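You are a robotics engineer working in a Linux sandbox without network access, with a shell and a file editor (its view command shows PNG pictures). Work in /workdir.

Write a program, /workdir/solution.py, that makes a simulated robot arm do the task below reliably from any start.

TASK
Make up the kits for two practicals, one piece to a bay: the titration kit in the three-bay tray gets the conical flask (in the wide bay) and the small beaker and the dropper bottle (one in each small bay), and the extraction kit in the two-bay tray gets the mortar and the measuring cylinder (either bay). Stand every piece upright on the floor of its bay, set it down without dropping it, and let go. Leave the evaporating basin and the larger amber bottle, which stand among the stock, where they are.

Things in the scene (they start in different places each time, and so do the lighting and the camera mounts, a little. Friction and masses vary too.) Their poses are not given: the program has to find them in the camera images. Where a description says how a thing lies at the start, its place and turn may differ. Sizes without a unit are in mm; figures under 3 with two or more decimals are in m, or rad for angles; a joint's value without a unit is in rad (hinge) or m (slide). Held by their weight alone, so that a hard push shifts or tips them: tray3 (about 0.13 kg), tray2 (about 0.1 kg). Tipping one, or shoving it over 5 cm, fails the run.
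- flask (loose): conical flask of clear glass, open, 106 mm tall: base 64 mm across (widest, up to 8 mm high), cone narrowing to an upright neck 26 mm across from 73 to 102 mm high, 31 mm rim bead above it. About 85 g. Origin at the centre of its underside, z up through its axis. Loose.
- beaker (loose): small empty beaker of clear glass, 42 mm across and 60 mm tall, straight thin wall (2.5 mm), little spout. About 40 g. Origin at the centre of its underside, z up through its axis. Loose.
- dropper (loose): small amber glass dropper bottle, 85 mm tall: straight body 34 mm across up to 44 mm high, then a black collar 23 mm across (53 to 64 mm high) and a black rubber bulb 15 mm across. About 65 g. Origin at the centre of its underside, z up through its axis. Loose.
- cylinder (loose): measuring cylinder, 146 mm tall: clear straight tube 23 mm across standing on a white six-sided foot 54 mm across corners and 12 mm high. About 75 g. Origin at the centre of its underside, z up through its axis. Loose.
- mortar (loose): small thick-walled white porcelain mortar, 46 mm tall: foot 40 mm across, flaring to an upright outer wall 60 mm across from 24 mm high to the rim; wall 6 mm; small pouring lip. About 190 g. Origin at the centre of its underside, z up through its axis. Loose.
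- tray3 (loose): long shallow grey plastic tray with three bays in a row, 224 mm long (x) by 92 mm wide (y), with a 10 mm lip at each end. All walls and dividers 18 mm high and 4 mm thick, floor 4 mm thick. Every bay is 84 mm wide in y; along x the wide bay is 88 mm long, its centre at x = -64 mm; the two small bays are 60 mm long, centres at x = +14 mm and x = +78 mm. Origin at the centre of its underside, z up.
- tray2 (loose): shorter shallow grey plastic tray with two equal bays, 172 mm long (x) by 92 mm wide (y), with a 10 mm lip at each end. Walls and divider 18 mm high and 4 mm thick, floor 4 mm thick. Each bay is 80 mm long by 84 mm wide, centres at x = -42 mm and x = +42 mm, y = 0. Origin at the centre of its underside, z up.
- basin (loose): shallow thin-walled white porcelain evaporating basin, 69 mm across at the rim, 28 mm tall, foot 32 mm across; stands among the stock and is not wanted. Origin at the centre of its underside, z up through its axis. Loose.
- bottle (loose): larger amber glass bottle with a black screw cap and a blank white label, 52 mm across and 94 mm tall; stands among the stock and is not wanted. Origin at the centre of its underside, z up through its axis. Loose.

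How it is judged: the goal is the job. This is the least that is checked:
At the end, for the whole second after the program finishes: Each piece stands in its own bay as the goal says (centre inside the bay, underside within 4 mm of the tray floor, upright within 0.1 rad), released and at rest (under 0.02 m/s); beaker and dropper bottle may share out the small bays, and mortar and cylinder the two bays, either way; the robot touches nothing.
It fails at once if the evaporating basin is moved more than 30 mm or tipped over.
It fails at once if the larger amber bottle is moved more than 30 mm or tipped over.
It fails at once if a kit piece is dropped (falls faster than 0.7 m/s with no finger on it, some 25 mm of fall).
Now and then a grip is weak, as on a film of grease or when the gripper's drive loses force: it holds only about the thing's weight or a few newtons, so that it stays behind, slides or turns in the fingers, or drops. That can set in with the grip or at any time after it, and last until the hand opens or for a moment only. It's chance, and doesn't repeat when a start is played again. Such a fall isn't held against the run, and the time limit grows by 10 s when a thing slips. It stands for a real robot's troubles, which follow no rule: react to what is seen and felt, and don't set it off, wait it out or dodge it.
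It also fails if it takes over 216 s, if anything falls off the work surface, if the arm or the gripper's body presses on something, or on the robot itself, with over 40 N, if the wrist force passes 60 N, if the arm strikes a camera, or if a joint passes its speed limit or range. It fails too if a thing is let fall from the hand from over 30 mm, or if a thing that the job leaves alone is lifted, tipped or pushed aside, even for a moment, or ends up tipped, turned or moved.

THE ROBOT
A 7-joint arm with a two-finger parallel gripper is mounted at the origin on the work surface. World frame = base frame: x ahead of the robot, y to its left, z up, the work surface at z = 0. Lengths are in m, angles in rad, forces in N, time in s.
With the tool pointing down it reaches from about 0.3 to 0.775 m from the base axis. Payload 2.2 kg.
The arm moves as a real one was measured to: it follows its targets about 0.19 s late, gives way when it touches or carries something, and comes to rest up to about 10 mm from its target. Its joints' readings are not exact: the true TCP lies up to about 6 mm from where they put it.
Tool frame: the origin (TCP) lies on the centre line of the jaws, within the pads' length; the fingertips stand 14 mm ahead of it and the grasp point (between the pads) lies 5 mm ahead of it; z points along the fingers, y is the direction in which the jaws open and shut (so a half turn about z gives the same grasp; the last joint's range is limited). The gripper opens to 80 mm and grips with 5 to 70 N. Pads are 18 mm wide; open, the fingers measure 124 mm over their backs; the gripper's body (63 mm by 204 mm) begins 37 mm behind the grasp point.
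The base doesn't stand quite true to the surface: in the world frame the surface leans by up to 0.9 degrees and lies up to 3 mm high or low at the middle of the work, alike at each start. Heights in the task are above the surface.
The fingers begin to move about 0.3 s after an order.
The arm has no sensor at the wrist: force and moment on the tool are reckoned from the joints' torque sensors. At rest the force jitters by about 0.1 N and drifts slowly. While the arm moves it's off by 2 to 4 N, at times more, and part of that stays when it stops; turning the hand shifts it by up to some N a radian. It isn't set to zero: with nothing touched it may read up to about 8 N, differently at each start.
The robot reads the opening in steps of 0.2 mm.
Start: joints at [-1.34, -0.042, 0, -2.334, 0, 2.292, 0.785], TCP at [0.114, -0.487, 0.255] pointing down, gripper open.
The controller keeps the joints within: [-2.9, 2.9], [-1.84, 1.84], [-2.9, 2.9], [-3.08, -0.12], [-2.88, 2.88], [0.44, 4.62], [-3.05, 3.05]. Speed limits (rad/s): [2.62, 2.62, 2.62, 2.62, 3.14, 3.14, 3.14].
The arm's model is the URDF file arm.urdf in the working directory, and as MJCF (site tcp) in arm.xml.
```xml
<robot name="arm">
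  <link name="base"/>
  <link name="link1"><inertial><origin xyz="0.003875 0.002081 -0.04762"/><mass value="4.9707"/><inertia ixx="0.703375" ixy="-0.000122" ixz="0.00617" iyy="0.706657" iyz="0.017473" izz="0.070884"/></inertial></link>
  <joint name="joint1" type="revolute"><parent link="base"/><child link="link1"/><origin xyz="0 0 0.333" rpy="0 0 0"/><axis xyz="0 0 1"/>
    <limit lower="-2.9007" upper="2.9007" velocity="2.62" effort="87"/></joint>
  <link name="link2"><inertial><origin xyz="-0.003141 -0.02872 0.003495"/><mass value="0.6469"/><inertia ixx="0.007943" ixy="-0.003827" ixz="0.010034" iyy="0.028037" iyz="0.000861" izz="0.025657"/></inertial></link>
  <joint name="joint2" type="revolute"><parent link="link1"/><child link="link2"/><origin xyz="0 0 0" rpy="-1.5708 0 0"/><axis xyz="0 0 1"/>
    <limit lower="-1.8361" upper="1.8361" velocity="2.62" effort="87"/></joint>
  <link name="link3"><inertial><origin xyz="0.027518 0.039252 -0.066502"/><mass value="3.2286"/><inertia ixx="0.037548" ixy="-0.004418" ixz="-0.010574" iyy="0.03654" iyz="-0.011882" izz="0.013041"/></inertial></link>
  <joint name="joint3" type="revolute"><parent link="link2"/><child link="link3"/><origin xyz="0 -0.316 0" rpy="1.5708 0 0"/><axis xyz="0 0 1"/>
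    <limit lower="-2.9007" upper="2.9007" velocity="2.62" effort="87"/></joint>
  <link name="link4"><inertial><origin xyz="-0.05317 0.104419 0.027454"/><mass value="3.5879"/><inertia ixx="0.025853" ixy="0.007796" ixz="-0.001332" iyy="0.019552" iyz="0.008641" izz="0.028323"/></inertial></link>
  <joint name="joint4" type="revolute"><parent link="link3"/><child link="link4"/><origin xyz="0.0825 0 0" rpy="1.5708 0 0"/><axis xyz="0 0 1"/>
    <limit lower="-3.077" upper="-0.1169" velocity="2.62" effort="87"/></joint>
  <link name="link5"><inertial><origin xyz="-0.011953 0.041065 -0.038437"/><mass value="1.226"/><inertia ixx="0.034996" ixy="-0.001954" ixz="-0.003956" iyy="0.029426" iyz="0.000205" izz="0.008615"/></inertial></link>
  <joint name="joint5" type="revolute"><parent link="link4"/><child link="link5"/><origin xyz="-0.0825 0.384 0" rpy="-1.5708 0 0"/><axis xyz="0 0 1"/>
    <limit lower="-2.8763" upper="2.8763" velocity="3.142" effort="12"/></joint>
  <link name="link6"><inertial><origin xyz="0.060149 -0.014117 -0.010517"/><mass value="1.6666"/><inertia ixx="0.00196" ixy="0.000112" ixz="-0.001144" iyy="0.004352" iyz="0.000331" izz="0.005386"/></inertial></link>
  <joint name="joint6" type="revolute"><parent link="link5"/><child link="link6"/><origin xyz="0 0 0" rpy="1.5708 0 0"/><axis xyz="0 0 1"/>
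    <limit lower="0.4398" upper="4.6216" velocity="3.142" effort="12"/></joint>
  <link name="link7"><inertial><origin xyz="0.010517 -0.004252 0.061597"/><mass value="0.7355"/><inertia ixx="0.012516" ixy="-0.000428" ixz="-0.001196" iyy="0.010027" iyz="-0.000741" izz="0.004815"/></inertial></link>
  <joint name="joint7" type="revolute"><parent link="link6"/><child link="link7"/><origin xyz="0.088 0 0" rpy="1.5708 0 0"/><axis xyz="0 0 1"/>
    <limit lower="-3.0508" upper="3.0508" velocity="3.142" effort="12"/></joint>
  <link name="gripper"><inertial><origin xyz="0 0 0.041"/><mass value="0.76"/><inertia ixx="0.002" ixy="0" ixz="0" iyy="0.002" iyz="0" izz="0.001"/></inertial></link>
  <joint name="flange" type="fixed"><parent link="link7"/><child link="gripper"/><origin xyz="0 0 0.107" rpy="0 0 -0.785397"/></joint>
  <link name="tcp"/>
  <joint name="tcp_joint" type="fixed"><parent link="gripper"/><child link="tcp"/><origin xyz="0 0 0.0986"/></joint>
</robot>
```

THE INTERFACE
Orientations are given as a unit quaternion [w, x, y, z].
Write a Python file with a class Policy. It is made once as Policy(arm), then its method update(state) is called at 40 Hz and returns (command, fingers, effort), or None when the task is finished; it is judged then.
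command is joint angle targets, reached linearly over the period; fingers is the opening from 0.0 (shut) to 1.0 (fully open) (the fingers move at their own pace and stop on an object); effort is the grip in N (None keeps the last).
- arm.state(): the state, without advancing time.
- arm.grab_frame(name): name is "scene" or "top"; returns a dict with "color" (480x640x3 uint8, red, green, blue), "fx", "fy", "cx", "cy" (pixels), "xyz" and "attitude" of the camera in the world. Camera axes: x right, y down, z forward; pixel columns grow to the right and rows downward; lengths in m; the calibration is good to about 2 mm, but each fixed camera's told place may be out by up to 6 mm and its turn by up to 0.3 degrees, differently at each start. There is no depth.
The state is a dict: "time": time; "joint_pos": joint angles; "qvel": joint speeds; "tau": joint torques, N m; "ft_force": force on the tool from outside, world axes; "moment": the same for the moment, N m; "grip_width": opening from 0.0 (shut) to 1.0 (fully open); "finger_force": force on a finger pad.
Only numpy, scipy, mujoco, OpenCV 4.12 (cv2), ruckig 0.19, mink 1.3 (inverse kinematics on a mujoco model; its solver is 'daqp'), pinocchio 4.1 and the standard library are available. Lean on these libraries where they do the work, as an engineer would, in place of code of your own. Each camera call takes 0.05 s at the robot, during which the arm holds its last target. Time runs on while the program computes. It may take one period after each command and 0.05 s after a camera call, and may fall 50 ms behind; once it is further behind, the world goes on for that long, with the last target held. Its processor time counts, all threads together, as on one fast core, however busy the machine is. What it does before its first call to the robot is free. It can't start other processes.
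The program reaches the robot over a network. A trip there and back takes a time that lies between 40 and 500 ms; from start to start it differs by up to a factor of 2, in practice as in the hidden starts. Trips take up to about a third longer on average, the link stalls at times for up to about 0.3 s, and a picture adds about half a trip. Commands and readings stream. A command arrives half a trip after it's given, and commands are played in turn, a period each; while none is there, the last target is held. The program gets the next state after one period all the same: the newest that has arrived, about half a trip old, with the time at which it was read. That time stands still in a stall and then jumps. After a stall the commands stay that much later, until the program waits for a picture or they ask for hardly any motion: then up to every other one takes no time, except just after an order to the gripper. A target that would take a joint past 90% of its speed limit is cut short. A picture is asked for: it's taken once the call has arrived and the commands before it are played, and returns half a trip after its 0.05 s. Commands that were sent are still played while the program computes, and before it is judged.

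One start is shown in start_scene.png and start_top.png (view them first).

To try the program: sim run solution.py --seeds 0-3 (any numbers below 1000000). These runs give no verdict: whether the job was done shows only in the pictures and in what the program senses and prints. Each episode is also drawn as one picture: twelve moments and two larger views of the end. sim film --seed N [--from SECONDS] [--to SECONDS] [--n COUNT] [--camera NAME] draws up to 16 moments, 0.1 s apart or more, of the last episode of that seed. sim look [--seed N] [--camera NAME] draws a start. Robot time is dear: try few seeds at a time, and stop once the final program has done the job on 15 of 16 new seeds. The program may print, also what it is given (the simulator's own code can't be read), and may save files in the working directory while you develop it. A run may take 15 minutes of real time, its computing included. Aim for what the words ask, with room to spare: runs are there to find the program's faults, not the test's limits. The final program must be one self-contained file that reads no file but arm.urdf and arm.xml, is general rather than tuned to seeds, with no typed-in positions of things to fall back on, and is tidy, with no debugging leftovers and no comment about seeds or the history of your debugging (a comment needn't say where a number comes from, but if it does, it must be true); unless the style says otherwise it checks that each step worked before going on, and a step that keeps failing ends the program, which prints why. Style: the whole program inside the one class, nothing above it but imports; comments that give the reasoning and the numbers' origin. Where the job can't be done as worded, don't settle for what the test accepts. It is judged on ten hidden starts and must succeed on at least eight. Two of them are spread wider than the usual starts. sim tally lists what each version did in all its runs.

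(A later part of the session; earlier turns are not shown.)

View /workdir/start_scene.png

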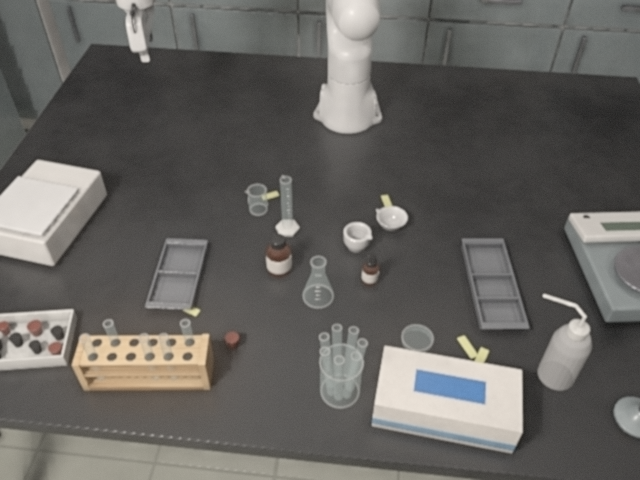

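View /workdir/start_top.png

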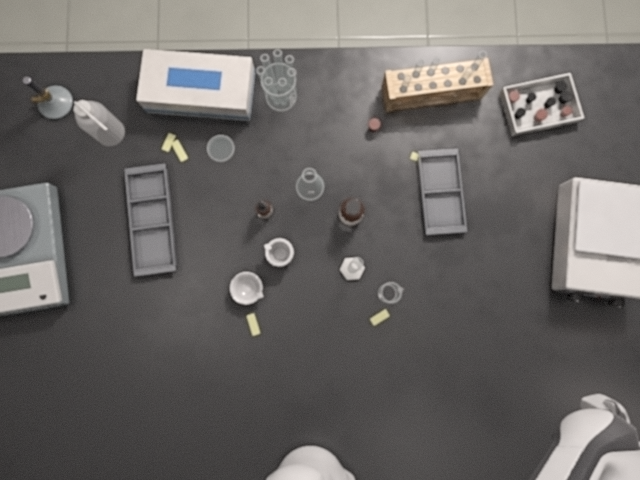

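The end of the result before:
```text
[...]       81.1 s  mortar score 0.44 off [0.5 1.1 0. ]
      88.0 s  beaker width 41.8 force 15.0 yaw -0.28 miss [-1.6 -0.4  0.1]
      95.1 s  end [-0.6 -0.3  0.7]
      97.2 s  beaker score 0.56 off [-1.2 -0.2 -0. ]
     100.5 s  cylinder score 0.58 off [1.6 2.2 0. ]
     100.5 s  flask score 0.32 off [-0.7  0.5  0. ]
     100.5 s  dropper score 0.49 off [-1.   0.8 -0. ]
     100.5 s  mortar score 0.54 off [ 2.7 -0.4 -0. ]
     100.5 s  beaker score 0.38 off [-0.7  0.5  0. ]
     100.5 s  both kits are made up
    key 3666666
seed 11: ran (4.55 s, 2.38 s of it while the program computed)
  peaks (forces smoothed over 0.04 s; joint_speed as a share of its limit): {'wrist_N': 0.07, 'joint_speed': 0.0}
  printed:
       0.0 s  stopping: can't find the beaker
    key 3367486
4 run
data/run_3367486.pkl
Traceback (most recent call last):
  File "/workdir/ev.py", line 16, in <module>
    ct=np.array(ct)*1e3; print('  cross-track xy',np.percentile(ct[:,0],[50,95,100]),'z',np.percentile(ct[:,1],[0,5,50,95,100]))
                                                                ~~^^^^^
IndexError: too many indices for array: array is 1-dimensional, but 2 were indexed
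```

```bash
cd /workdir; cat > th.py <<'E'
import pickle,glob,numpy as np,collections,cv2
from solution import Policy,NS
from multiprocessing import Pool
np.set_printoptions(precision=2,suppress=True,linewidth=170)
class A:
    def state(s): return dict(joint_pos=np.array([-1.34,-.042,0,-2.334,0,2.292,.785]),time=0)
def restore(f):
    D=pickle.load(open(f,'rb')); P=Policy(A()); P.mount,P.plane,P.offset,P.things,P.clutter=D['mount'],D['plane'],D['offset'],D['things'],D['clutter']; return P,D
def one(f):
    P,D=restore(f); out=[]
    if not D['first']: return out
    first=[P.view(c,fr) for c,fr,_ in D['pics'][:2]]; last=[P.view(c,fr) for c,fr,_ in D['pics'][-2:]]
    for n in P.GRIPS:
        t=P.things[n]; R=P.surface_frame()
        out.append((n,'empty bay',[P.refine([v],n,t.place,R,.014)[1] for v in first]))
        out.append((n,'in bay',[P.refine([v],n,t.place,R,.003)[1] for v in last]))
        out.append((n,'bench',[P.refine([v],n,D['first'][n].place,R,.003)[1] for v in first]))
        out.append((n,'gone',[P.find_piece([v],n,P.things.values()).score for v in last]))
        for m in P.GRIPS:
            if m!=n: out.append((n,'other in bay',[P.refine([v],n,P.things[m].place,R,.014)[1] for v in last]))
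    return out
if __name__=='__main__':
    S=collections.defaultdict(list)
    for o in Pool(4).map(one,glob.glob('data/run_*')):
        for n,k,s in o: S[n,k].append(s)
    for k,s in S.items(): print(k,'min',np.min(s,0),'med',np.median(s,0),'max',np.max(s,0))
E
OMP_NUM_THREADS=1 python th.py; grep "in hand" o1 | cut -c 12- | xargs -d'\n'; python ev.py 4 2>/dev/null| grep -c x; python show.py 3602221 58 73; cp pics/p.png pics/p1.png
```

View /workdir/pics/p1.png

```text
('cylinder', 'empty bay') min [0.12 0.12] med [0.18 0.2 ] max [0.21 0.24]
('cylinder', 'in bay') min [0.49 0.45] med [0.64 0.59] max [0.68 0.67]
('cylinder', 'bench') min [0.41 0.42] med [0.45 0.71] max [0.72 0.74]
('cylinder', 'gone') min [0.17 0.16] med [0.19 0.22] max [0.22 0.25]
('cylinder', 'other in bay') min [0.1 0.1] med [0.21 0.17] max [0.32 0.29]
('flask', 'empty bay') min [ 0.   -0.01] med [0.03 0.01] max [0.07 0.06]
('flask', 'in bay') min [0.23 0.35] med [0.34 0.44] max [0.47 0.53]
('flask', 'bench') min [0.42 0.12] med [0.49 0.66] max [0.63 0.71]
('flask', 'gone') min [0.08 0.09] med [0.12 0.14] max [0.17 0.19]
('flask', 'other in bay') min [ 0.02 -0.02] med [0.14 0.07] max [0.2  0.14]
('dropper', 'empty bay') min [0.03 0.07] med [0.1  0.12] max [0.16 0.16]
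('dropper', 'in bay') min [0.43 0.46] med [0.5  0.51] max [0.55 0.59]
('dropper', 'bench') min [0.36 0.4 ] med [0.47 0.48] max [0.51 0.52]
('dropper', 'gone') min [0.19 0.21] med [0.21 0.23] max [0.24 0.3 ]
('dropper', 'other in bay') min [0.07 0.09] med [0.16 0.19] max [0.32 0.27]
('beaker', 'empty bay') min [0.07 0.04] med [0.09 0.07] max [0.1  0.12]
('beaker', 'in bay') min [0.32 0.27] med [0.4  0.48] max [0.47 0.66]
('beaker', 'bench') min [0.4  0.43] med [0.5  0.66] max [0.56 0.69]
('beaker', 'gone') min [0.15 0.12] med [0.19 0.14] max [0.22 0.19]
('beaker', 'other in bay') min [0.08 0.04] med [0.16 0.11] max [0.32 0.23]
('mortar', 'empty bay') min [0.16 0.13] med [0.18 0.2 ] max [0.21 0.27]
('mortar', 'in bay') min [0.64 0.36] med [0.68 0.45] max [0.72 0.48]
('mortar', 'bench') min [0.7  0.32] med [0.71 0.55] max [0.73 0.63]
('mortar', 'gone') min [0.45 0.24] med [0.52 0.29] max [0.58 0.37]
('mortar', 'other in bay') min [0.17 0.16] med [0.28 0.25] max [0.39 0.39]
s  in hand [0. 0.] score 0.55 s  in hand [-2. -1.] score 0.50 s  in hand [-1. -3.] score 0.48 s  in hand [-1. -8.] score 0.38 s  in hand [-2. -1.] score 0.46 s  in hand [3. 0.] score 0.65 s  in hand [-1.  0.] score 0.43 s  in hand [ 2. -2.] score 0.48 s  in hand [ -2. -34.] score 0.15 s  in hand [ 0. -1.] score 0.57 s  in hand [-1.  0.] score 0.37 s  in hand [0. 0.] score 0.57 s  in hand [2. 0.] score 0.47 s  in hand [1. 0.] score 0.48 s  in hand [ 1. -2.] score 0.14 s  in hand [0. 0.] score 0.50
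0
```

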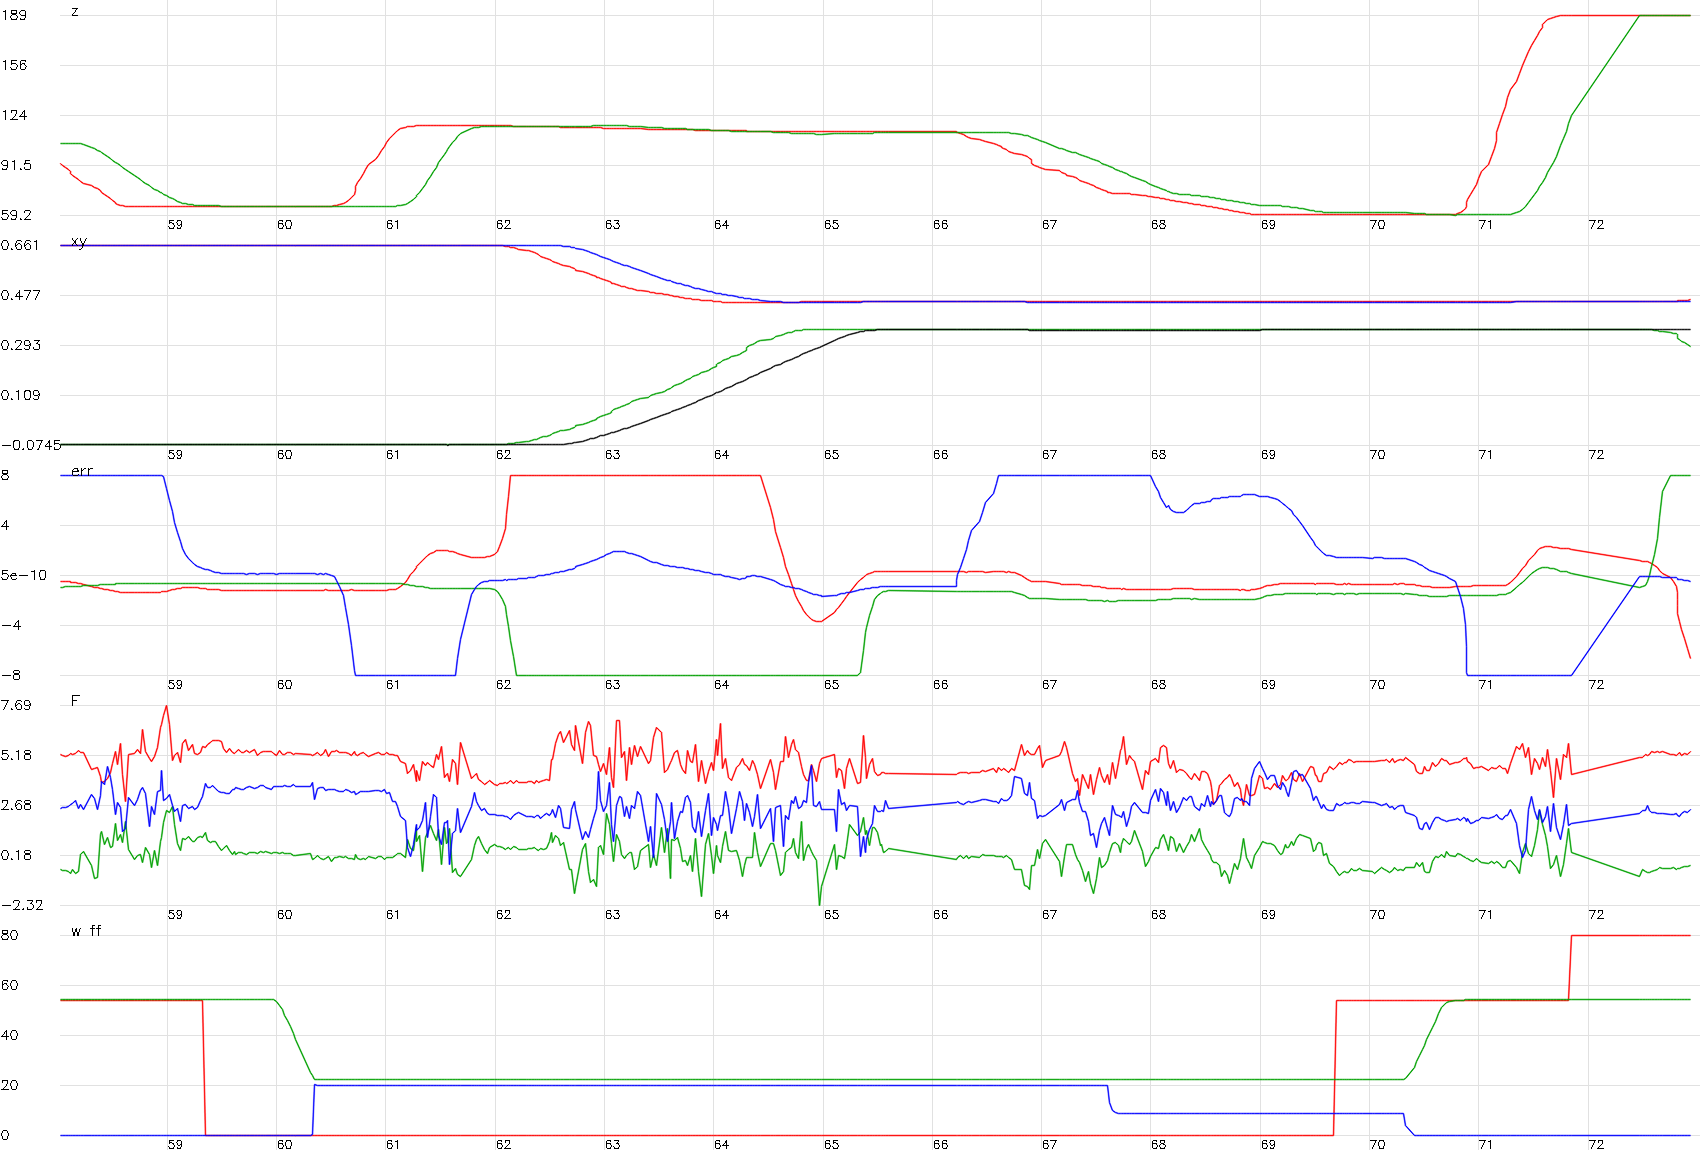

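```bash
cd /workdir; cat > sp.py <<'E'
from vt import *
P=pickle.load(open('data/exp1.pkl','rb'))[1]; v=V(); [v.view(c,P[0][c]) for c in ('top','scene')]
for n,a,b in (('spout tip',(113,137),(533,278)),('cap',(92,116),(565,313))):
    r=least_squares(lambda X:np.r_[v.project('top',X)-a,v.project('scene',X)-b],[.7,.3,.2]); print(n,r.x.round(3).tolist(),r.fun)
R=pickle.load(open('data/det.pkl','rb')); T=[]
for i,r in enumerate(R):
    t=[k for n,k in r[1].items() if n.startswith('tray') and k.place[1]>0][0]; s=np.sign(np.cos(t.yaw))
    p=t.place[:2]+s*np.array([np.cos(t.yaw),np.sin(t.yaw)])*(.078 if t.name=='tray3' else .042); print(i,p,end='; ')
for i in (0,2,5,12,16,21):
    f=pickle.load(open('data/f%03d.pkl'%i,'rb')); T.append(np.vstack([cv2.resize(f['top'][0]['color'][70:220,50:200,::-1],(300,300)),cv2.resize(f['scene'][0]['color'][240:390,460:610,::-1],(300,300))]))
cv2.imwrite('pics/m1.png',np.hstack(T))
E
sed -i 's/^exec(.class V/import functools,itertools\n&/' vt.py; python sp.py
```

View /workdir/pics/m1.png

```text
spout tip [0.719, 0.381, 0.182] [-2.75 -0.04 -2.45  0.56]
cap [0.773, 0.434, 0.16] [-2.28 -0.06 -1.93  0.49]
0 [0.51 0.43]; 1 [0.44 0.36]; 2 [0.47 0.35]; 3 [0.65 0.19]; 4 [0.55 0.35]; 5 [0.57 0.37]; 6 [0.58 0.38]; 7 [0.48 0.38]; 8 [0.52 0.35]; 9 [0.59 0.28]; 10 [0.5  0.26]; 11 [0.54 0.22]; 12 [0.68 0.35]; 13 [0.59 0.38]; 14 [0.66 0.21]; 15 [0.45 0.28]; 16 [0.58 0.34]; 17 [0.6  0.32]; 18 [0.47 0.27]; 19 [0.46 0.4 ]; 20 [0.53 0.4 ]; 21 [0.67 0.36]; 22 [0.45 0.22]; 23 [0.49 0.43];
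```

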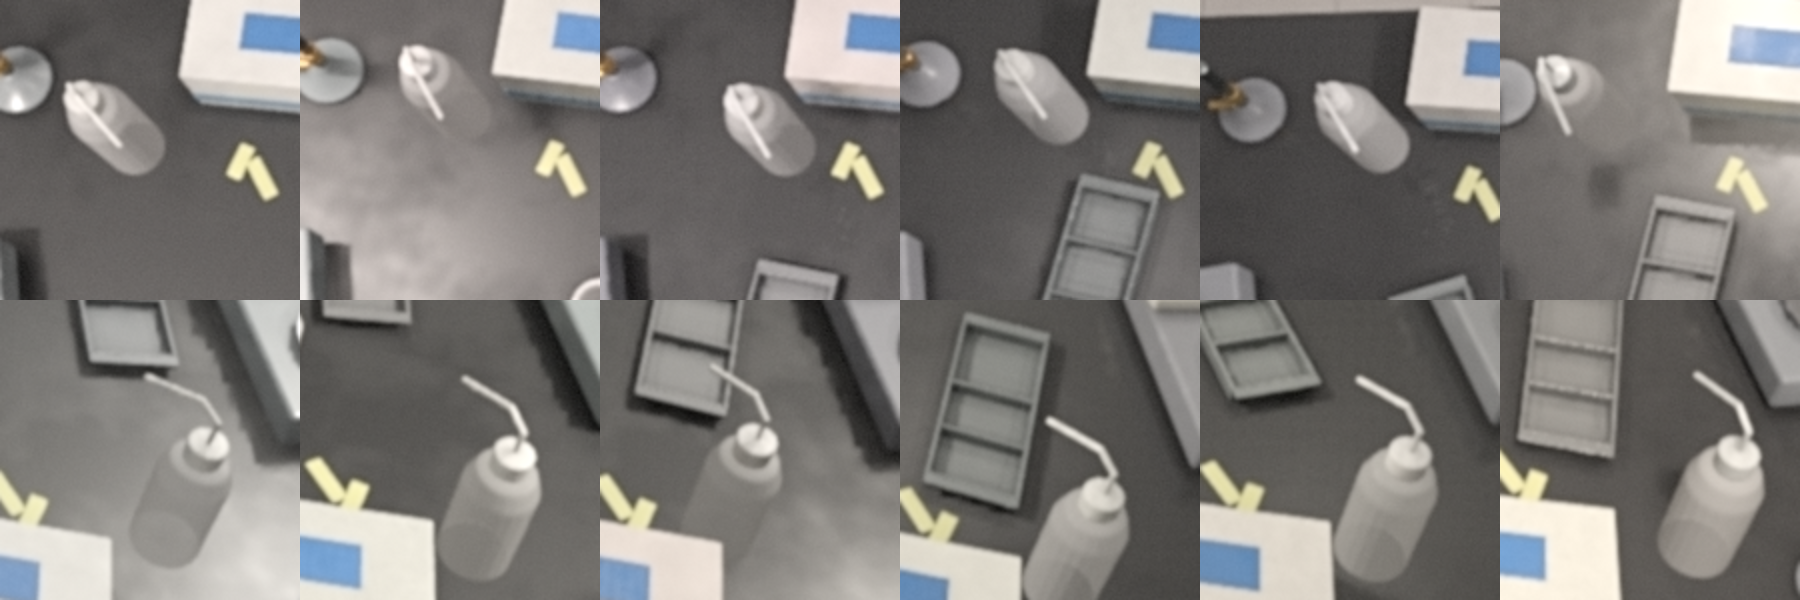

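```bash
cd /workdir; cat > src/const.py <<'E'
    """Makes up the titration and extraction kits.

    The pieces are found by matching their known outlines in both cameras, and the cameras are tied to
    the arm by showing them the wrist. Each piece is gripped from above, carried low round its neighbours,
    lowered until it stands, and then looked for in its bay. The job is a generator, one step a period.
    A pose of the hand is (x, y, z, yaw, pitch) of the grasp point.
    """

    # From the task's description.
    PERIOD = 0.025
    STROKE = 0.08
    GRASP_AHEAD = 0.005
    WALL, FLOOR = 0.018, 0.004
    # Each tray's bays as (centre, length) along its x.
    TRAYS = {"tray3": [(-0.064, 0.088), (0.014, 0.060), (0.078, 0.060)],
             "tray2": [(-0.042, 0.080), (0.042, 0.080)]}
    # Profiles as (height, radius) in mm. Shoulders, rim beads and lips are read off the pictures.
    SHAPES = {"flask": [(0, 32), (8, 32), (73, 13), (102, 13), (106, 15.5)],
              "beaker": [(0, 21), (60, 22)],
              "dropper": [(0, 17), (44, 17), (53, 11.5), (64, 11.5), (85, 7.5)],
              "cylinder": [(0, 27), (12, 27), (13, 11.5), (146, 13)],
              "mortar": [(0, 20), (24, 30), (46, 30)],
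              "basin": [(0, 16), (28, 34.5)],
              "bottle": [(0, 26), (64, 26), (78, 15), (94, 15)]}
    LIPS = {"mortar": 0.007, "basin": 0.007, "beaker": 0.004}

    # Each piece is held on an upright wall above its centre of mass, so that it hangs straight, with the
    # 18 mm pads below any bead or spout and the piece's top short of the hand's body. Later heights are
    # for tight spots. The fingers open 10 to 15 mm clear on each side; the force is over 15 times the weight.
    GRIPS = {"cylinder": NS(heights=[0.128], width=0.023, opening=0.056, force=20),
             "flask": NS(heights=[0.088], width=0.026, opening=0.060, force=20),
             "dropper": NS(heights=[0.063], width=0.023, opening=0.054, force=20),
             "beaker": NS(heights=[0.044, 0.048], width=0.042, opening=0.072, force=15),
             "mortar": NS(heights=[0.035, 0.039, 0.043], width=0.060, opening=0.080, force=30)}
    # The empty hand's fingertips pass 30 mm over the tallest thing, the cylinder in its tray.
    TRAVEL_HEIGHT = 0.19

    # How the pieces look: (kind, channel, weight, contrast that counts half, profile in mm). A "line" is
    # the bright ring of a glass's base or rim, an "outline" a silhouette, a "ring" a circular edge and an
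    # "arc" the half of one that faces the camera. A negative weight means dark inside or above. Rings and
    # labels were measured in averaged pictures.
    LOOKS = {
        "flask": [("line", "grey", 2, 8, [(2, 30.5)]), ("line", "grey", 2, 8, [(104, 13.5)]),
                  ("outline", "grey", 1, 12, [(1, 32), (8, 32), (104, 15.5)])],
        "beaker": [("line", "grey", 1, 8, [(2, 19.5)]), ("line", "grey", 1, 8, [(59, 20.5)]),
                   ("outline", "grey", 1, 12, [(1, 21.5), (59, 22.5)])],
        "cylinder": [("line", "grey", 1, 8, [(145, 11)]), ("outline", "grey", 1.5, 25, [(0, 24.5), (12, 24.5)])],
        "mortar": [("outline", "grey", 2, 25, [(0, 20), (24, 30), (46, 30)]), ("ring", "grey", -1, 25, [(46, 24)])],
        "basin": [("outline", "grey", 3, 25, [(0, 16), (27, 34.5)]), ("ring", "grey", -1, 10, [(28, 30.5)])],
        "dropper": [("outline", "amber", 2, 10, [(37, 17), (44, 17)]), ("arc", "amber", -1, 10, [(53, 11.5)]),
                    ("arc", "grey", -1, 15, [(38, 17.5)]), ("arc", "grey", 1, 15, [(10, 17.5)]),
                    ("outline", "grey", -1, 10, [(64, 7.5), (80, 7.5)])],
        "bottle": [("outline", "amber", 2, 10, [(53, 26), (64, 26)]), ("arc", "amber", -1, 10, [(78, 15)]),
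                   ("arc", "grey", -1, 15, [(53, 26.5)]), ("arc", "grey", 1, 15, [(13, 26.5)])]}
    # The score at which a thing counts as seen. For the kit pieces it lies between those measured for
    # a full bay and an empty one.
    SEEN = {"flask": 0.22, "beaker": 0.24, "dropper": 0.31, "cylinder": 0.35, "mortar": 0.33,
            "basin": 0.3, "bottle": 0.25, "tray3": 0.3, "tray2": 0.3, "cap": 0.35}
    # The edge of the dark cap on the wrist: cosine series of its radius about the last joint's axis and
    # of its height in link 6, in mm, fitted to both cameras' pictures of it in several poses.
    CAP = np.array([[33.2, -0.6, 0.4, 0.6], [72.2, -7.3, -1.2, -0.9]])
    # The same fit showed joints 2 and 4 to droop by about this much beyond their readings.
    SAG = np.array([0, 0.003, 0, -0.003, 0, 0, 0])
    # The surface's height and lean are reckoned from the middle of the arm's reach.
    MIDDLE = np.array([0.55, 0.0])

    # The servo, fitted to recorded motions: springs and dampers as (at the joints, at the tool for shift
    # and turn), and each joint's friction and bias in N m, which both change with the torque it bears.
    STIFFNESS = ([52, 40, 85, 33, 41, 37, 8.6], [360, 11])
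    DAMPING = ([8.4, 9.1, 6.9, 7.0, 4.0, 2.9, 1.05], [30, 1.6])
    FRICTION, FRICTION_PER_TORQUE = np.array([1.06, 0.64, 0.95, 0.59, 1.05, 1.05, 0.28]), 0.0147
    BIAS, BIAS_PER_TORQUE = np.array([0.07, -0.13, -0.17, -0.39, 0.15, 0.0, 0.0]), -0.0095
    # Six joints do for any pose. The third is left at zero, where its friction holds it.
    WORKING = np.array([1, 1, 0, 1, 1, 1, 1])
E
cat > src/task.py <<'E'
    # ------------------------------------------------------------------ the job

    def job(self):
        try:
            jobs = yield from self.get_ready()
            for name, bay in jobs:
                yield from self.fill(name, bay)
            for _ in range(3):
                views = yield from self.step_back()
                amiss = [(name, bay) for name, bay in jobs if self.locate(views, name) != bay]
                if not amiss:
                    self.say("both kits are made up")
                    return
                self.say(f"{amiss[0][0]}: not in its bay at the last look")
                yield from self.fill(*amiss[0])
            raise RuntimeError("the kits still aren't in order")
        except RuntimeError as reason:
            self.say(f"stopping: {reason}")

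    def look(self, cameras=("top", "scene")):
        return [self.view(camera, self.arm.grab_frame(camera)) for camera in cameras]

    def step_back(self):
        """Returns to the starting pose, where the arm hides nothing, and looks with both cameras."""
        yield from self.travel(self.home)
        yield from self.wait(0.3)
        return self.look()

    def get_ready(self):
        """Surveys the bench, shows the wrist to the cameras to tie them to the arm, and plans."""
        began = self.arm.state()["time"]
        views = self.look()
        # Each picture takes a trip and a half plus 0.05 s; trips may grow by a third.
        self.trip = float(np.clip(((self.arm.state()["time"] - began) / 2 - 0.05) / 1.5 * 1.3, 0.1, 0.7))
        self.survey(views)
        for thing in self.things.values():
            # Everything is known to be there, so a faint best match will do.
            if thing.score < 0.7 * self.SEEN[thing.name]:
                raise RuntimeError(f"can't find the {thing.name}")
        # Three poses that span the work, with the wrist's cap inside the scene camera's picture.
        for x, y in ((0.47, -0.24), (0.47, 0.24), (0.63, 0.0)):
            yield from self.travel(np.array([x, y, self.TRAVEL_HEIGHT, 0, 0]))
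            yield from self.rest()
            for view in self.look():
                self.sight_cap(view)
        if len(self.cap_sightings) < 3:
            raise RuntimeError("the cameras don't show the wrist, so they can't be tied to the arm")
        self.calibrate()
        self.follow_trays(views[0], 0.003)
        for name in self.LIPS:
            self.things[name].lip = self.find_lip(views, self.things[name])
        self.clutter = self.map_clutter(views)
        return self.plan()

    def fill(self, name, bay):
        """Gets one piece into its bay, starting afresh from a new look whenever a step fails."""
        for _ in range(4):
            trouble = yield from self.transfer(name, bay)
            if not trouble:
                yield from self.rise()
                piece = self.find_in_bay(self.look(["scene"]), name, bay)
                if piece.score > self.SEEN[name]:
                    self.things[name] = piece
                    break
            self.say(f"{name}: {trouble or 'the scene camera leaves doubt'}; taking a fresh look")
            views = yield from self.step_back()
            # Whatever fell may have shifted a tray or a neighbour.
            self.follow_trays(views[0], 0.015)
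            for other in self.GRIPS.keys() - {name}:
                place, score = self.refine(views, other, self.things[other].place, self.surface_frame(), 0.015)
                if score > self.SEEN[other]:
                    self.things[other].place = place
            if self.locate(views, name) == bay:
                break
        else:
            raise RuntimeError(f"the {name} still isn't in its bay after four tries")
        off = np.linalg.norm(self.things[name].place - self.bay(*bay))
        self.say(f"{name}: stands in bay {bay[1] + 1} of {bay[0]}, {off * 1000:.0f} mm from its middle")

    def transfer(self, name, bay):
        """One try at moving a piece to its bay. It ends with the hand open and returns what went wrong."""
        piece, grip = self.things[name], self.GRIPS[name]
        if any(np.linalg.norm(other.place - self.bay(*bay)) < 0.025
               for other in self.things.values() if other.name in self.GRIPS.keys() - {name}):
            raise RuntimeError(f"another piece stands in the {name}'s bay")
        pick = self.stance(name, piece.place, self.things.values(), grip.heights, piece.lip)
        if pick.gap < 0:
            raise RuntimeError(f"there's no room for the hand at the {name}")
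        if not (yield from self.approach(piece, pick)):
            return "the hand met something on its way down"
        for _ in range(4):
            load = yield from self.take(piece, pick.grip_height)
            outcome = (yield from self.carry(load, self.bay(*bay))) if load else "no proper grip"
            if outcome in ("arrived", "weak") and not (yield from self.set_down(load)):
                outcome = "it met something above the floor" if self.holds(load) else "slipped out"
                # Released on a wall it would topple; where it came from is known to be level and free.
                if self.holds(load) and (yield from self.carry(load, piece.place)) != "slipped out":
                    yield from self.set_down(load)
            yield from self.set_fingers(grip.opening)
            if abs(self.opening() - grip.opening) > 0.005:
                raise RuntimeError("the fingers won't open")
            if outcome != "weak":
                return None if outcome == "arrived" else outcome
            self.say(f"{name}: the grip went weak, so it was put down to be gripped anew")
            piece.place = load.spot
            yield from self.move(np.r_[piece.place + self.surface_frame()[:, 2] * pick.grip_height, self.pose[3:]],
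                                 speed=0.05)
        return "the grip keeps going weak"

    def approach(self, piece, pick):
        """Brings the open hand down round a piece. Returns whether it got there without touching."""
        grip, up = self.GRIPS[piece.name], self.surface_frame()[:, 2]

        def pose(height):
            return np.r_[piece.place + up * height, pick.yaw, 0]

        self.fingers, self.force = grip.opening / self.STROKE, grip.force
        yield from self.travel(pose(self.TRAVEL_HEIGHT))
        # The fingertips pause 10 mm above the rim to be lined up before they pass it.
        if (yield from self.move(pose(self.height(piece.name) + 0.019), speed=0.2, stop=self.felt(9))):
            return False
        yield from self.settle(0.002)
        return not (yield from self.move(pose(pick.grip_height), speed=0.05, stop=self.felt(7)))

    def take(self, piece, grip_height):
        """Grips a piece. Returns how it sits in the hand, or None if the hand is held off its place or
        the fingers don't read the piece's width."""
        if (yield from self.settle(0.0025)) > 0.005:
            return None
        yield from self.set_fingers(0)
        if abs(self.opening() - self.GRIPS[piece.name].width) > 0.004:
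            return None
        # The jaws centre the piece between them; any offset along the pads stays as it was.
        point, frame = self.grasp_point()
        return NS(name=piece.name, grip_height=grip_height, spot=piece.place,
                  foot=(piece.place - point) @ frame * [1, 0, 1])

    def holds(self, load):
        """Half the width, since a sliding dropper is still held, by its narrower bulb."""
        return self.opening() > 0.5 * self.GRIPS[load.name].width

    def standing_pose(self, load, spot, yaw):
        """The hand's pose with the held piece standing at a spot."""
        return np.r_[spot - self.tool_frame(yaw) @ load.foot, yaw, 0]

    def free_bench_below(self, load):
        """The spot under the held piece, or None if there's no room to put it down and let go there."""
        spot = self.on_surface(self.pose[:3] + self.tool_frame(self.pose[3]) @ load.foot)
        others = [thing for thing in self.things.values() if thing.name != load.name]
        discs = np.concatenate([self.clutter, *map(self.discs, others)])
        gap = self.clearance(discs, spot[:2], load.grip_height, self.pose[3], self.GRIPS[load.name].opening, load)
        return spot if gap > 0.008 and self.free_of(spot[None], load.name, others)[0] else None

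    def carry(self, load, spot):
        """Brings the held piece to just above `load.spot`. That is the spot asked for ("arrived"), or an
        earlier one with room if the grip is felt to go weak ("weak"), unless it has "slipped out"."""
        put = self.stance(load.name, spot, self.things.values(), [load.grip_height], from_yaw=self.pose[3])
        goal = self.standing_pose(load, spot, put.yaw)
        path = self.route(self.pose, goal, load)

        def weak():
            return self.state["finger_force"] < 0.5 * self.force

        def lost():
            return not self.holds(load)

        # A piece that is being taken back from its bay has nowhere nearer to stand.
        returning = np.linalg.norm(load.spot - spot) > 0.01 and np.array_equal(spot, self.things[load.name].place)
        faltered = yield from self.move(path[0], speed=0.12, stop=None if returning else weak)
        yield from self.rest()
        if lost():
            return "slipped out"
        if not returning and (faltered or weak()):
            return "weak"
        bumped = self.felt(12)
        if (yield from self.move(*path[1:], speed=0.2, stop=lambda: weak() or bumped())):
            hit = bumped() and not weak()
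            yield from self.rest()
            if lost():
                return "slipped out"
            load.spot = None if hit else self.free_bench_below(load)
            if load.spot is not None:
                return "weak"
            onward = path[min(np.linalg.norm(path - self.pose, axis=1).argmin() + 1, len(path) - 1):]
            if hit:
                yield from self.rise(self.TRAVEL_HEIGHT + load.grip_height)
                onward[:, 2] = self.pose[2]
            yield from self.move(*onward, speed=0.15, stop=lost)
        load.spot = spot
        if not lost():
            yield from self.move(goal + [0, 0, self.low_lift(load) - self.FLOOR, 0, 0], speed=0.15, stop=lost)
            yield from self.settle(0.0018)
        return "slipped out" if lost() else "arrived"

    def slide(self, load):
        """How far the scene camera shows the piece to have slid down in the fingers. Only the part below
        the fingertips is matched, as the hand hides the rest; 4 mm is within the error of that."""
        view, (point, frame) = self.look(["scene"])[0], self.grasp_point()
        aside, down = np.meshgrid(np.arange(-0.006, 0.0065, 0.001), np.arange(-0.004, 0.032, 0.001))
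        places = point + frame @ load.foot + np.c_[0 * aside.ravel(), aside.ravel(), -down.ravel()]
        score = self.match(view, load.name, places, self.surface_frame(), below=load.grip_height - 0.009)
        slid = down.ravel()[score.argmax()]
        if score.max() < self.SEEN[load.name] or slid < 0.0045:
            return 0.0
        self.say(f"{load.name}: seems to have slid {slid * 1000:.0f} mm in the fingers")
        return slid

    def set_down(self, load):
        """Lowers the piece onto `load.spot`. Returns whether it's still held and came down to within 7 mm
        of the floor's height, half way to the top of a wall."""
        goal = self.standing_pose(load, load.spot, self.pose[3])
        floor = goal[2] + self.slide(load)
        # The last 8 mm go at a crawl. Aiming 6 mm too low makes sure of the floor whatever the height
        # error, and presses with only some 3 N, which is why the height reached has the last word.
        for height, speed in ((min(floor + 0.008, self.pose[2]), 0.03), (goal[2] - 0.006, 0.012)):
            touched = self.felt(4.5, upward=True)
            while (yield from self.move(np.r_[goal[:2], height, goal[3:]], speed=speed,
                                        stop=lambda: touched() or not self.holds(load))):
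                yield from self.rest()
                reached = self.grasp_point()[0][2]
                if reached > self.pose[2] + 0.002 or not self.holds(load):
                    return self.holds(load) and reached < floor + 0.007
                touched = self.felt(4.5, upward=True)
        yield from self.rest()
        return self.holds(load) and self.grasp_point()[0][2] < floor + 0.007

E
python - <<'E'
import re
s=open('src/vis.py').read()
s=s.replace("def match(self, view, name, places, frame):","def match(self, view, name, places, frame, below=np.inf):")
s=s.replace('''            steps = (cue.probes.reshape(-1, 3) @''','''            shown = cue.probes.mean(axis=0)[:, 2] < below
            if not shown.any():
                continue
            steps = (cue.probes[:, shown].reshape(-1, 3) @''')
s=s.replace('''            total = total + cue.weight * (contrast / (np.abs(contrast) + cue.soft)).mean(axis=1)
            weights += cue.weight
''','''            total = total + cue.weight * shown.mean() * (contrast / (np.abs(contrast) + cue.soft)).mean(axis=1)
            weights += cue.weight * shown.mean()
''')
s=s.replace('''returns (place, score)."""''','''returns (place, score).
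        The score leans on the better view, since glare can hide glass from the other."""''')
s=s.replace('''            score = np.mean([self.match(view, name, places, frame) for view in views], axis=0)
            place = places[score.argmax()]
        return place, score.max()
''','''            scores = np.array([self.match(view, name, places, frame) for view in views])
            best = scores.sum(axis=0).argmax()
            place = places[best]
        return place, 0.7 * scores[:, best].max() + 0.3 * scores[:, best].min()
''')
s=s.replace("return NS(name=name, place=place, yaw=0.0, score=score)\n","""return NS(name=name, place=place, yaw=0.0, lip=None, score=score)

    def find_in_bay(self, views, name, bay):
        \"\"\"The best place for a piece upright on a bay's floor. It scores nothing if it would overlap a
        wall by more than the 3 mm that the measurement may be out.\"\"\"
        tray, index = bay
        place, score = self.refine(views, name, self.bay(*bay), self.surface_frame(), 0.027)
        off = (place - self.bay(*bay)) @ self.surface_frame(self.things[tray].yaw)
        foot = min(self.SHAPES[name][0][1] / 1000, 0.0235 if name == "cylinder" else np.inf)
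        inside = np.all(np.abs(off[:2]) + foot < np.array([self.TRAYS[tray][index][1], 0.084]) / 2 + 0.003)
        return NS(name=name, place=place, yaw=0.0, lip=None, score=score * inside)

    def locate(self, views, name):
        \"\"\"Finds a piece anew. Returns the bay in which it stands, or None if it's on the bench.\"\"\"
        others = [thing for thing in self.things.values() if thing.name in self.GRIPS.keys() - {name}]
        found = {None: self.find_piece(views, name, self.things.values())}
        for bay in [(tray, index) for tray, bays in self.TRAYS.items() for index in range(len(bays))]:
            if all(np.linalg.norm(other.place - self.bay(*bay)) > 0.03 for other in others):
                found[bay] = self.find_in_bay(views, name, bay)
        where = max(found, key=lambda key: found[key].score)
        if found[where].score < self.SEEN[name]:
            raise RuntimeError(f"the {name} isn't to be seen standing upright anywhere")
        self.things[name] = found[where]
        if name in self.LIPS:
            found[where].lip = self.find_lip(views, found[where])
        return where

    def follow_trays(self, top, reach):
        \"\"\"Refits the trays in the top view, which shows their walls best.\"\"\"
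        for name in self.TRAYS:
            tray = self.things[name]
            place, yaw, score = self.refine_tray([top], name, tray.place, tray.yaw, reach)
            if score > self.SEEN[name]:
                tray.place, tray.yaw = place, yaw
""",1)
s=s.replace('''        foot = min(self.SHAPES[name][0][1] / 1000, 0.0235 if name == "cylinder" else np.inf)
''','''        # A six-sided foot is 0.87 times as wide across its flats as across its corners.
        foot = self.SHAPES[name][0][1] / 1000 * (0.87 if name == "cylinder" else 1)
''')
s=s.replace("if score > self.CLEARLY_SEEN:","if score > self.SEEN[thing.name]:").replace("if score.max() > self.CLEARLY_SEEN:",'if score.max() > self.SEEN["cap"]:')
s=s.replace('''        lines = cv2.createLineSegmentDetector().detect(np.uint8(top.grey))[0]
''','''        lines = cv2.createLineSegmentDetector().detect(np.uint8(top.grey))[0]
''')
s=s.replace('''    def surface_frame(self, yaw=0.0):
''','''    def surface_frame(self, yaw=0.0):
        """The frame of something that stands on the surface, turned by `yaw`."""
''').replace('''    def lattice(reach, step):
''','''    def lattice(reach, step):
        """A square grid of offsets about zero."""
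''').replace('''    def refine_tray(self, views, name, place, yaw, reach):
''','''    def refine_tray(self, views, name, place, yaw, reach):
        """Like `refine`, with the turn as well; returns (place, yaw, score)."""
''').replace('''    def cap_cues(self, sight):
''','''    def cap_cues(self, sight):
        """The cap is darker than the white shell all round it."""
''').replace("A frame with the two channels that the cues read: brightness, and redness for amber glass.","A picture, smoothed against noise, with the channels that the cues read: brightness and amber.")
open('src/vis.py','w').write(s)

s=open('src/plan.py').read()
s=s.replace('''        radii = np.interp(tops, z, r) + self.LIPS.get(thing.name, 0.0)
        return np.c_[np.tile(thing.place[:2], (len(tops), 1)), radii, tops + rise]
''','''        stack = np.c_[np.tile(thing.place[:2], (len(tops), 1)), np.interp(tops, z, r), tops + rise]
        lip = self.LIPS.get(thing.name, 0.0)
        if thing.lip is None:
            return stack + [0, 0, lip, 0]
        return np.r_[stack, [[*thing.place[:2] + r[-1] * np.array([np.cos(thing.lip), np.sin(thing.lip)]),
                              lip, z[-1] + rise]]]
''')
s=s.replace("NS(name=other, place=self.bay(*at))","NS(name=other, place=self.bay(*at), lip=None)").replace("things.values(), self.GRIPS[name].heights)","things.values(), self.GRIPS[name].heights, things[name].lip)")
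s=s.replace('''        # The clutter map errs on the large side, so it weighs less than a measured thing. Other things
        # being equal, jaws that lie across the scene camera's view hide least.
''','''        # The clutter map mostly errs on the large side, so it weighs less than a measured thing. It can
        # miss glass and thin spouts, though, and those stand round the edge of the arm's reach.
''').replace('''        cost += 0.03 * np.sin(yaws) ** 2''','''        cost += 2 * np.maximum(np.linalg.norm(place[:2]) + 0.102 * np.abs(np.sin(yaws - bearing)) - 0.70, 0)
        # Other things being equal: jaws across the scene camera's view, the usual height, little turning.
        cost += 0.03 * np.sin(yaws) ** 2''').replace('''        if lip is not None:
''','''        if lip is not None:
            # The pads keep 45 degrees away from the pouring lip.
''').replace("On the move the arm strays up to about 8 mm from its path.","A gap of 10 mm, which covers the errors of sight and motion, costs as much as 0.13 m more lift.")
s=s.replace('''        corner, far =''','''        # Only discs within the hand's sweep matter.
        corner, far =''').replace('''        boxes = (''','''        # Fingertips, finger backs, body and wrist, from the task's figures and the pictures.
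        boxes = (''').replace('''        options = []
''','''        options = []
        # Lifts that clear in turn the trays, the low pieces, all but the cylinder, and everything.
''')
open('src/plan.py','w').write(s)

s=open('src/motion.py').read()
s=s.replace('''        torque = (self.robot.get_inertia_matrix() @ acceleration + damping @ velocity + self.BIAS - 0.0095 * borne
                  + 0.95 * (self.FRICTION + 0.0147 * np.abs(borne)) * self.heading * [1, 1, 0, 1, 1, 1, 1])
''','''        # A little short of the whole friction, so that a joint at rest stays stuck rather than creeps.
        friction = 0.95 * (self.FRICTION + self.FRICTION_PER_TORQUE * np.abs(borne)) * self.heading * self.WORKING
        torque = (self.robot.get_inertia_matrix() @ acceleration + damping @ velocity + friction
                  + self.BIAS + self.BIAS_PER_TORQUE * borne)
''').replace("[1, 1, 0, 1, 1, 1, 1]","self.WORKING").replace("what remains. The third joint is left alone: its friction holds it, and the others make up for it.","what remains. Height counts for less, as there's more to spare.")
s=s.replace('''    def rise(self, height=None):
''','''    def rise(self, height=None):
        """Straight up, to the travelling height unless told otherwise."""
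''').replace("A radian of turn counts as 0.2 m or more, which holds the wrist near half its speed limit.","A radian of turn counts as 0.2 m, which holds the wrist near half its speed limit.")
s=s.replace("self.felt(15))):\n            yield from self.rise(self.TRAVEL_HEIGHT + 0.08)\n            raise RuntimeError(\"the hand met something on its way\")","self.felt(15))):\n            yield from self.rise(self.TRAVEL_HEIGHT + 0.08)\n            if (yield from self.move(np.r_[goal[:2], self.pose[2], goal[3:]], speed=0.2, stop=self.felt(15))):\n                raise RuntimeError(\"the hand keeps meeting something on its way\")")
open('src/motion.py','w').write(s)

s=open('src/init.py').read()
s=s.replace("        cv2.setNumThreads(1)\n","        # Processor time counts for all threads together, so more of them would gain nothing.\n        cv2.setNumThreads(1)\n").replace("        self.lens, self.mount","        # What calibration refines: each camera's shift and turn, the surface's height and two slopes,\n        # and the joints' offsets from their readings.\n        self.lens, self.mount")
open('src/init.py','w').write(s)

s=open('src/dev.py').read()
s=s.replace("    def update(s,st):","""    def route(s,a,b,l):
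        t=time.process_time(); p=Base.route(s,a,b,l); s.info=' lift %.0f (%.1fs) yaw %.2f>%.2f w %.1f'%((p[0,2]-l.grip_height)*1e3,time.process_time()-t,a[3],b[3],s.opening()*1e3); return p
    def set_down(s,l):
        r=yield from Base.set_down(s,l); g=s.standing_pose(l,l.spot,s.pose[3]); s.say('   . %s%s end %s ff %.1f'%(l.name,s.info,(s.grasp_point()[0]-g[:3])*1e3,s.state['finger_force'])); return r
    def update(s,st):""")
open('src/dev.py','w').write(s)
E
sh build.sh; cat > pt.py <<'E'
from th import *
import time
def one(i):
    P=Policy(A()); f=pickle.load(open('data/f%03d.pkl'%(i%24),'rb')); W=[P.view(c,f[c][0]) for c in ('top','scene')]; P.survey(W)
    for n in P.LIPS: P.things[n].lip=P.find_lip(W,P.things[n])
    P.clutter=P.map_clutter(W); crops=[]
    for n in P.LIPS:
        t=P.things[n]; u=P.project('top',t.place+[0,0,P.height(n)]); l=P.project('top',t.place+[.05*np.cos(t.lip),.05*np.sin(t.lip),P.height(n)])
        im=cv2.warpAffine(f['top'][0]['color'],np.array([[3,0,75-3*u[0]],[0,3,75-3*u[1]]]),(150,150)); cv2.circle(im,tuple(((l-u)*3+75).astype(int).tolist()),3,(0,0,255),-1); crops.append(im)
    def trial():
        s='';worst=1
        for n,b in P.plan():
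            t=P.things[n]; k=P.stance(n,t.place,P.things.values(),P.GRIPS[n].heights,t.lip); u=P.stance(n,P.bay(*b),P.things.values(),[k.grip_height],from_yaw=k.yaw)
            cg=lambda p,y,z:P.clearance(P.clutter,p[:2],k.grip_height+z,y,P.GRIPS[n].opening)*1e3
            s+='|%s %2.0f/%3.0f %2.0f/%3.0f'%(n[:3],k.gap*1e3,cg(t.place,k.yaw,0),u.gap*1e3,cg(P.bay(*b),u.yaw,.004)); worst=min(worst,k.gap,u.gap); P.things[n]=NS(name=n,place=P.bay(*b),lip=None)
        return s,worst
    sc=min(t.score/P.SEEN[t.name] for t in P.things.values()); s='%2d %.2f '%(i,sc)+trial()[0]; r=np.random.default_rng(i); w=[]
    for _ in range(10):
        done=[P.things[n] for n in P.TRAYS]
        for n in r.permutation(list(P.SHAPES)):
            while True:
                p=P.on_surface([r.uniform(.43,.68),r.uniform(-.13,.13)])
                if all(np.linalg.norm(p-o.place)>max(.07,P.radius(n)+P.radius(o.name)+.012) for o in done[2:]): break
            P.things[n]=NS(name=str(n),place=p,lip=r.uniform(0,6.3) if n in P.LIPS else None); done.append(P.things[n])
        w.append(trial()[1])
    return s,w,np.vstack(crops)
if __name__=='__main__':
    R=Pool(4).map(one,range(24)); [print(r[0]) for r in R]; print(np.sort(np.ravel([r[1] for r in R]))[:30]*1e3)
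    cv2.imwrite('pics/m1.png',np.vstack([np.hstack([r[2] for r in R[k:k+12]]) for k in (0,12)]))
E
OMP_NUM_THREADS=1 python pt.py
```

View /workdir/pics/m1.png

```text
 0 1.57 |fla 33/ 39 50/ 50|dro 50/ 18 33/ 50|bea 27/ 41 20/ 50|mor 50/ 26 12/ 31|cyl 50/ 50 50/ 19
 1 1.50 |cyl 42/ 50 50/ 50|fla 34/ 50 50/ 50|dro 50/ 50 40/ 42|bea 42/ 45 20/ 50|mor 50/ 26 12/ 47
 2 1.21 |cyl 49/ 49 50/ 50|fla 50/ 50 50/ 43|dro 24/ 50 22/ 44|bea 50/ 41 16/ 25|mor 50/ 11 12/ 32
 3 1.58 |cyl 46/ 50 50/ 50|fla 50/ 50 50/ 50|dro 11/ 10 30/ 50|bea 24/ 32 20/ 50|mor 31/ 25 12/ 50
 4 1.39 |cyl 50/ 50 50/ 50|fla 50/ 49 50/ 50|dro 50/ 44 30/ 50|bea 50/ 19 20/ 50|mor 50/ 50 12/ 50
 5 1.61 |fla 25/ 50 50/ 50|dro 50/ 50 40/ 43|bea 11/ 50 20/ 38|mor 50/  4 20/ 38|cyl 50/ 50 50/ 25
 6 1.55 |cyl 50/ 50 50/ 20|fla 50/ 50 50/ 50|dro 36/ 50 30/ 50|bea 44/ 46 20/ 50|mor 23/ 10 16/ 34
 7 1.63 |cyl 50/ 50 50/ 50|fla 50/ 36 50/ 50|dro 50/ 50 37/ 42|bea 50/ 43 18/ 30|mor 50/ 24 12/ 50
 8 1.58 |cyl 50/ 50 50/ 49|fla 39/ 50 50/ 50|dro 27/ 24 30/ 50|mor 50/ 50 12/ 37|bea 50/ 50 20/ 50
 9 1.43 |cyl 50/ 50 50/ 50|fla 40/ 50 50/ 50|dro 28/ 50 34/ 50|bea 50/ 50 20/ 50|mor 50/ 21 12/ 50
10 1.38 |cyl 50/ 50 50/ 50|fla 32/ 50 50/ 50|dro 50/ 50 40/ 50|bea 19/ 28 20/ 49|mor 44/ 32 12/ 50
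11 0.94 |cyl 50/ 45 50/ 37|fla 33/ 50 50/ 50|dro 36/ 50 29/ 50|bea 35/ 50 20/ 50|mor 50/ 50 12/ 32
12 1.38 |cyl 50/ 50 50/ 35|fla 31/ 50 50/ 36|dro 48/ 50 40/ 21|bea 47/ 39 17/ 40|mor 50/ 24 12/ 30
13 1.41 |cyl 50/ 50 50/ 25|fla 35/ 46 50/ 50|dro 36/ 34 29/ 50|bea 35/ 48 20/ 50|mor 31/ -6 12/ 29
14 1.52 |cyl 50/ 50 50/ 50|fla 31/ 50 50/ 50|dro 25/ 34 30/ 50|bea 30/ 50 20/ 50|mor 15/ 31 12/ 50
15 1.49 |cyl 42/ 50 50/ 50|fla 36/ 50 50/ 50|dro 31/ 50 30/ 50|bea 21/ 15 20/ 50|mor 44/ 27 12/ 50
16 1.52 |cyl 50/ 50 50/ 50|fla 40/ 50 50/ 50|dro 49/ 29 29/ 50|bea 50/ 41 20/ 50|mor 44/ 23 12/ 50
17 1.44 |cyl 50/ 50 50/ 50|fla 31/ 50 50/ 50|dro 50/ 50 40/ 50|bea 50/ 29 20/ 50|mor 23/ 22 12/ 50
18 1.11 |cyl 50/ 35 50/ 50|fla 50/ 50 50/ 50|dro 50/ 50 40/ 43|mor 50/ 17 12/ 50|bea 50/ 50 20/ 50
19 1.31 |cyl 50/ 50 50/ 35|fla 31/ 50 50/ 50|dro 30/ 50 40/ 50|bea 25/ 29 20/ 50|mor 50/ 34 12/ 37
20 1.45 |cyl 50/ 50 50/ 50|fla 28/ 50 50/ 39|dro 50/ 49 32/ 22|bea 39/ 15 14/ 13|mor 44/ 34 12/ 50
21 1.31 |fla 33/ 50 50/ 43|dro 21/  8 40/ 24|bea 19/ 50 16/ 46|mor 37/ 50 12/ 28|cyl 47/ 50 50/ 34
22 1.51 |cyl 50/ 50 50/ 50|fla 50/ 50 50/ 50|dro 44/ 50 30/ 45|bea 17/ 15 20/ 50|mor 50/ 50 12/ 50
23 1.51 |fla 50/ 50 50/ 46|dro 25/ 24 40/ 50|bea 23/ 50 18/ 42|mor 50/ 17 12/ 44|cyl 50/ 50 50/ 35
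[ 7.89  7.91  8.88  8.88  8.88  9.22  9.22  9.41  9.57  9.65  9.92 10.   10.   10.   10.   10.   10.3  10.64 10.81 10.9  11.   11.   11.   11.   11.   11.   11.   11.
 11.   11.  ]
```

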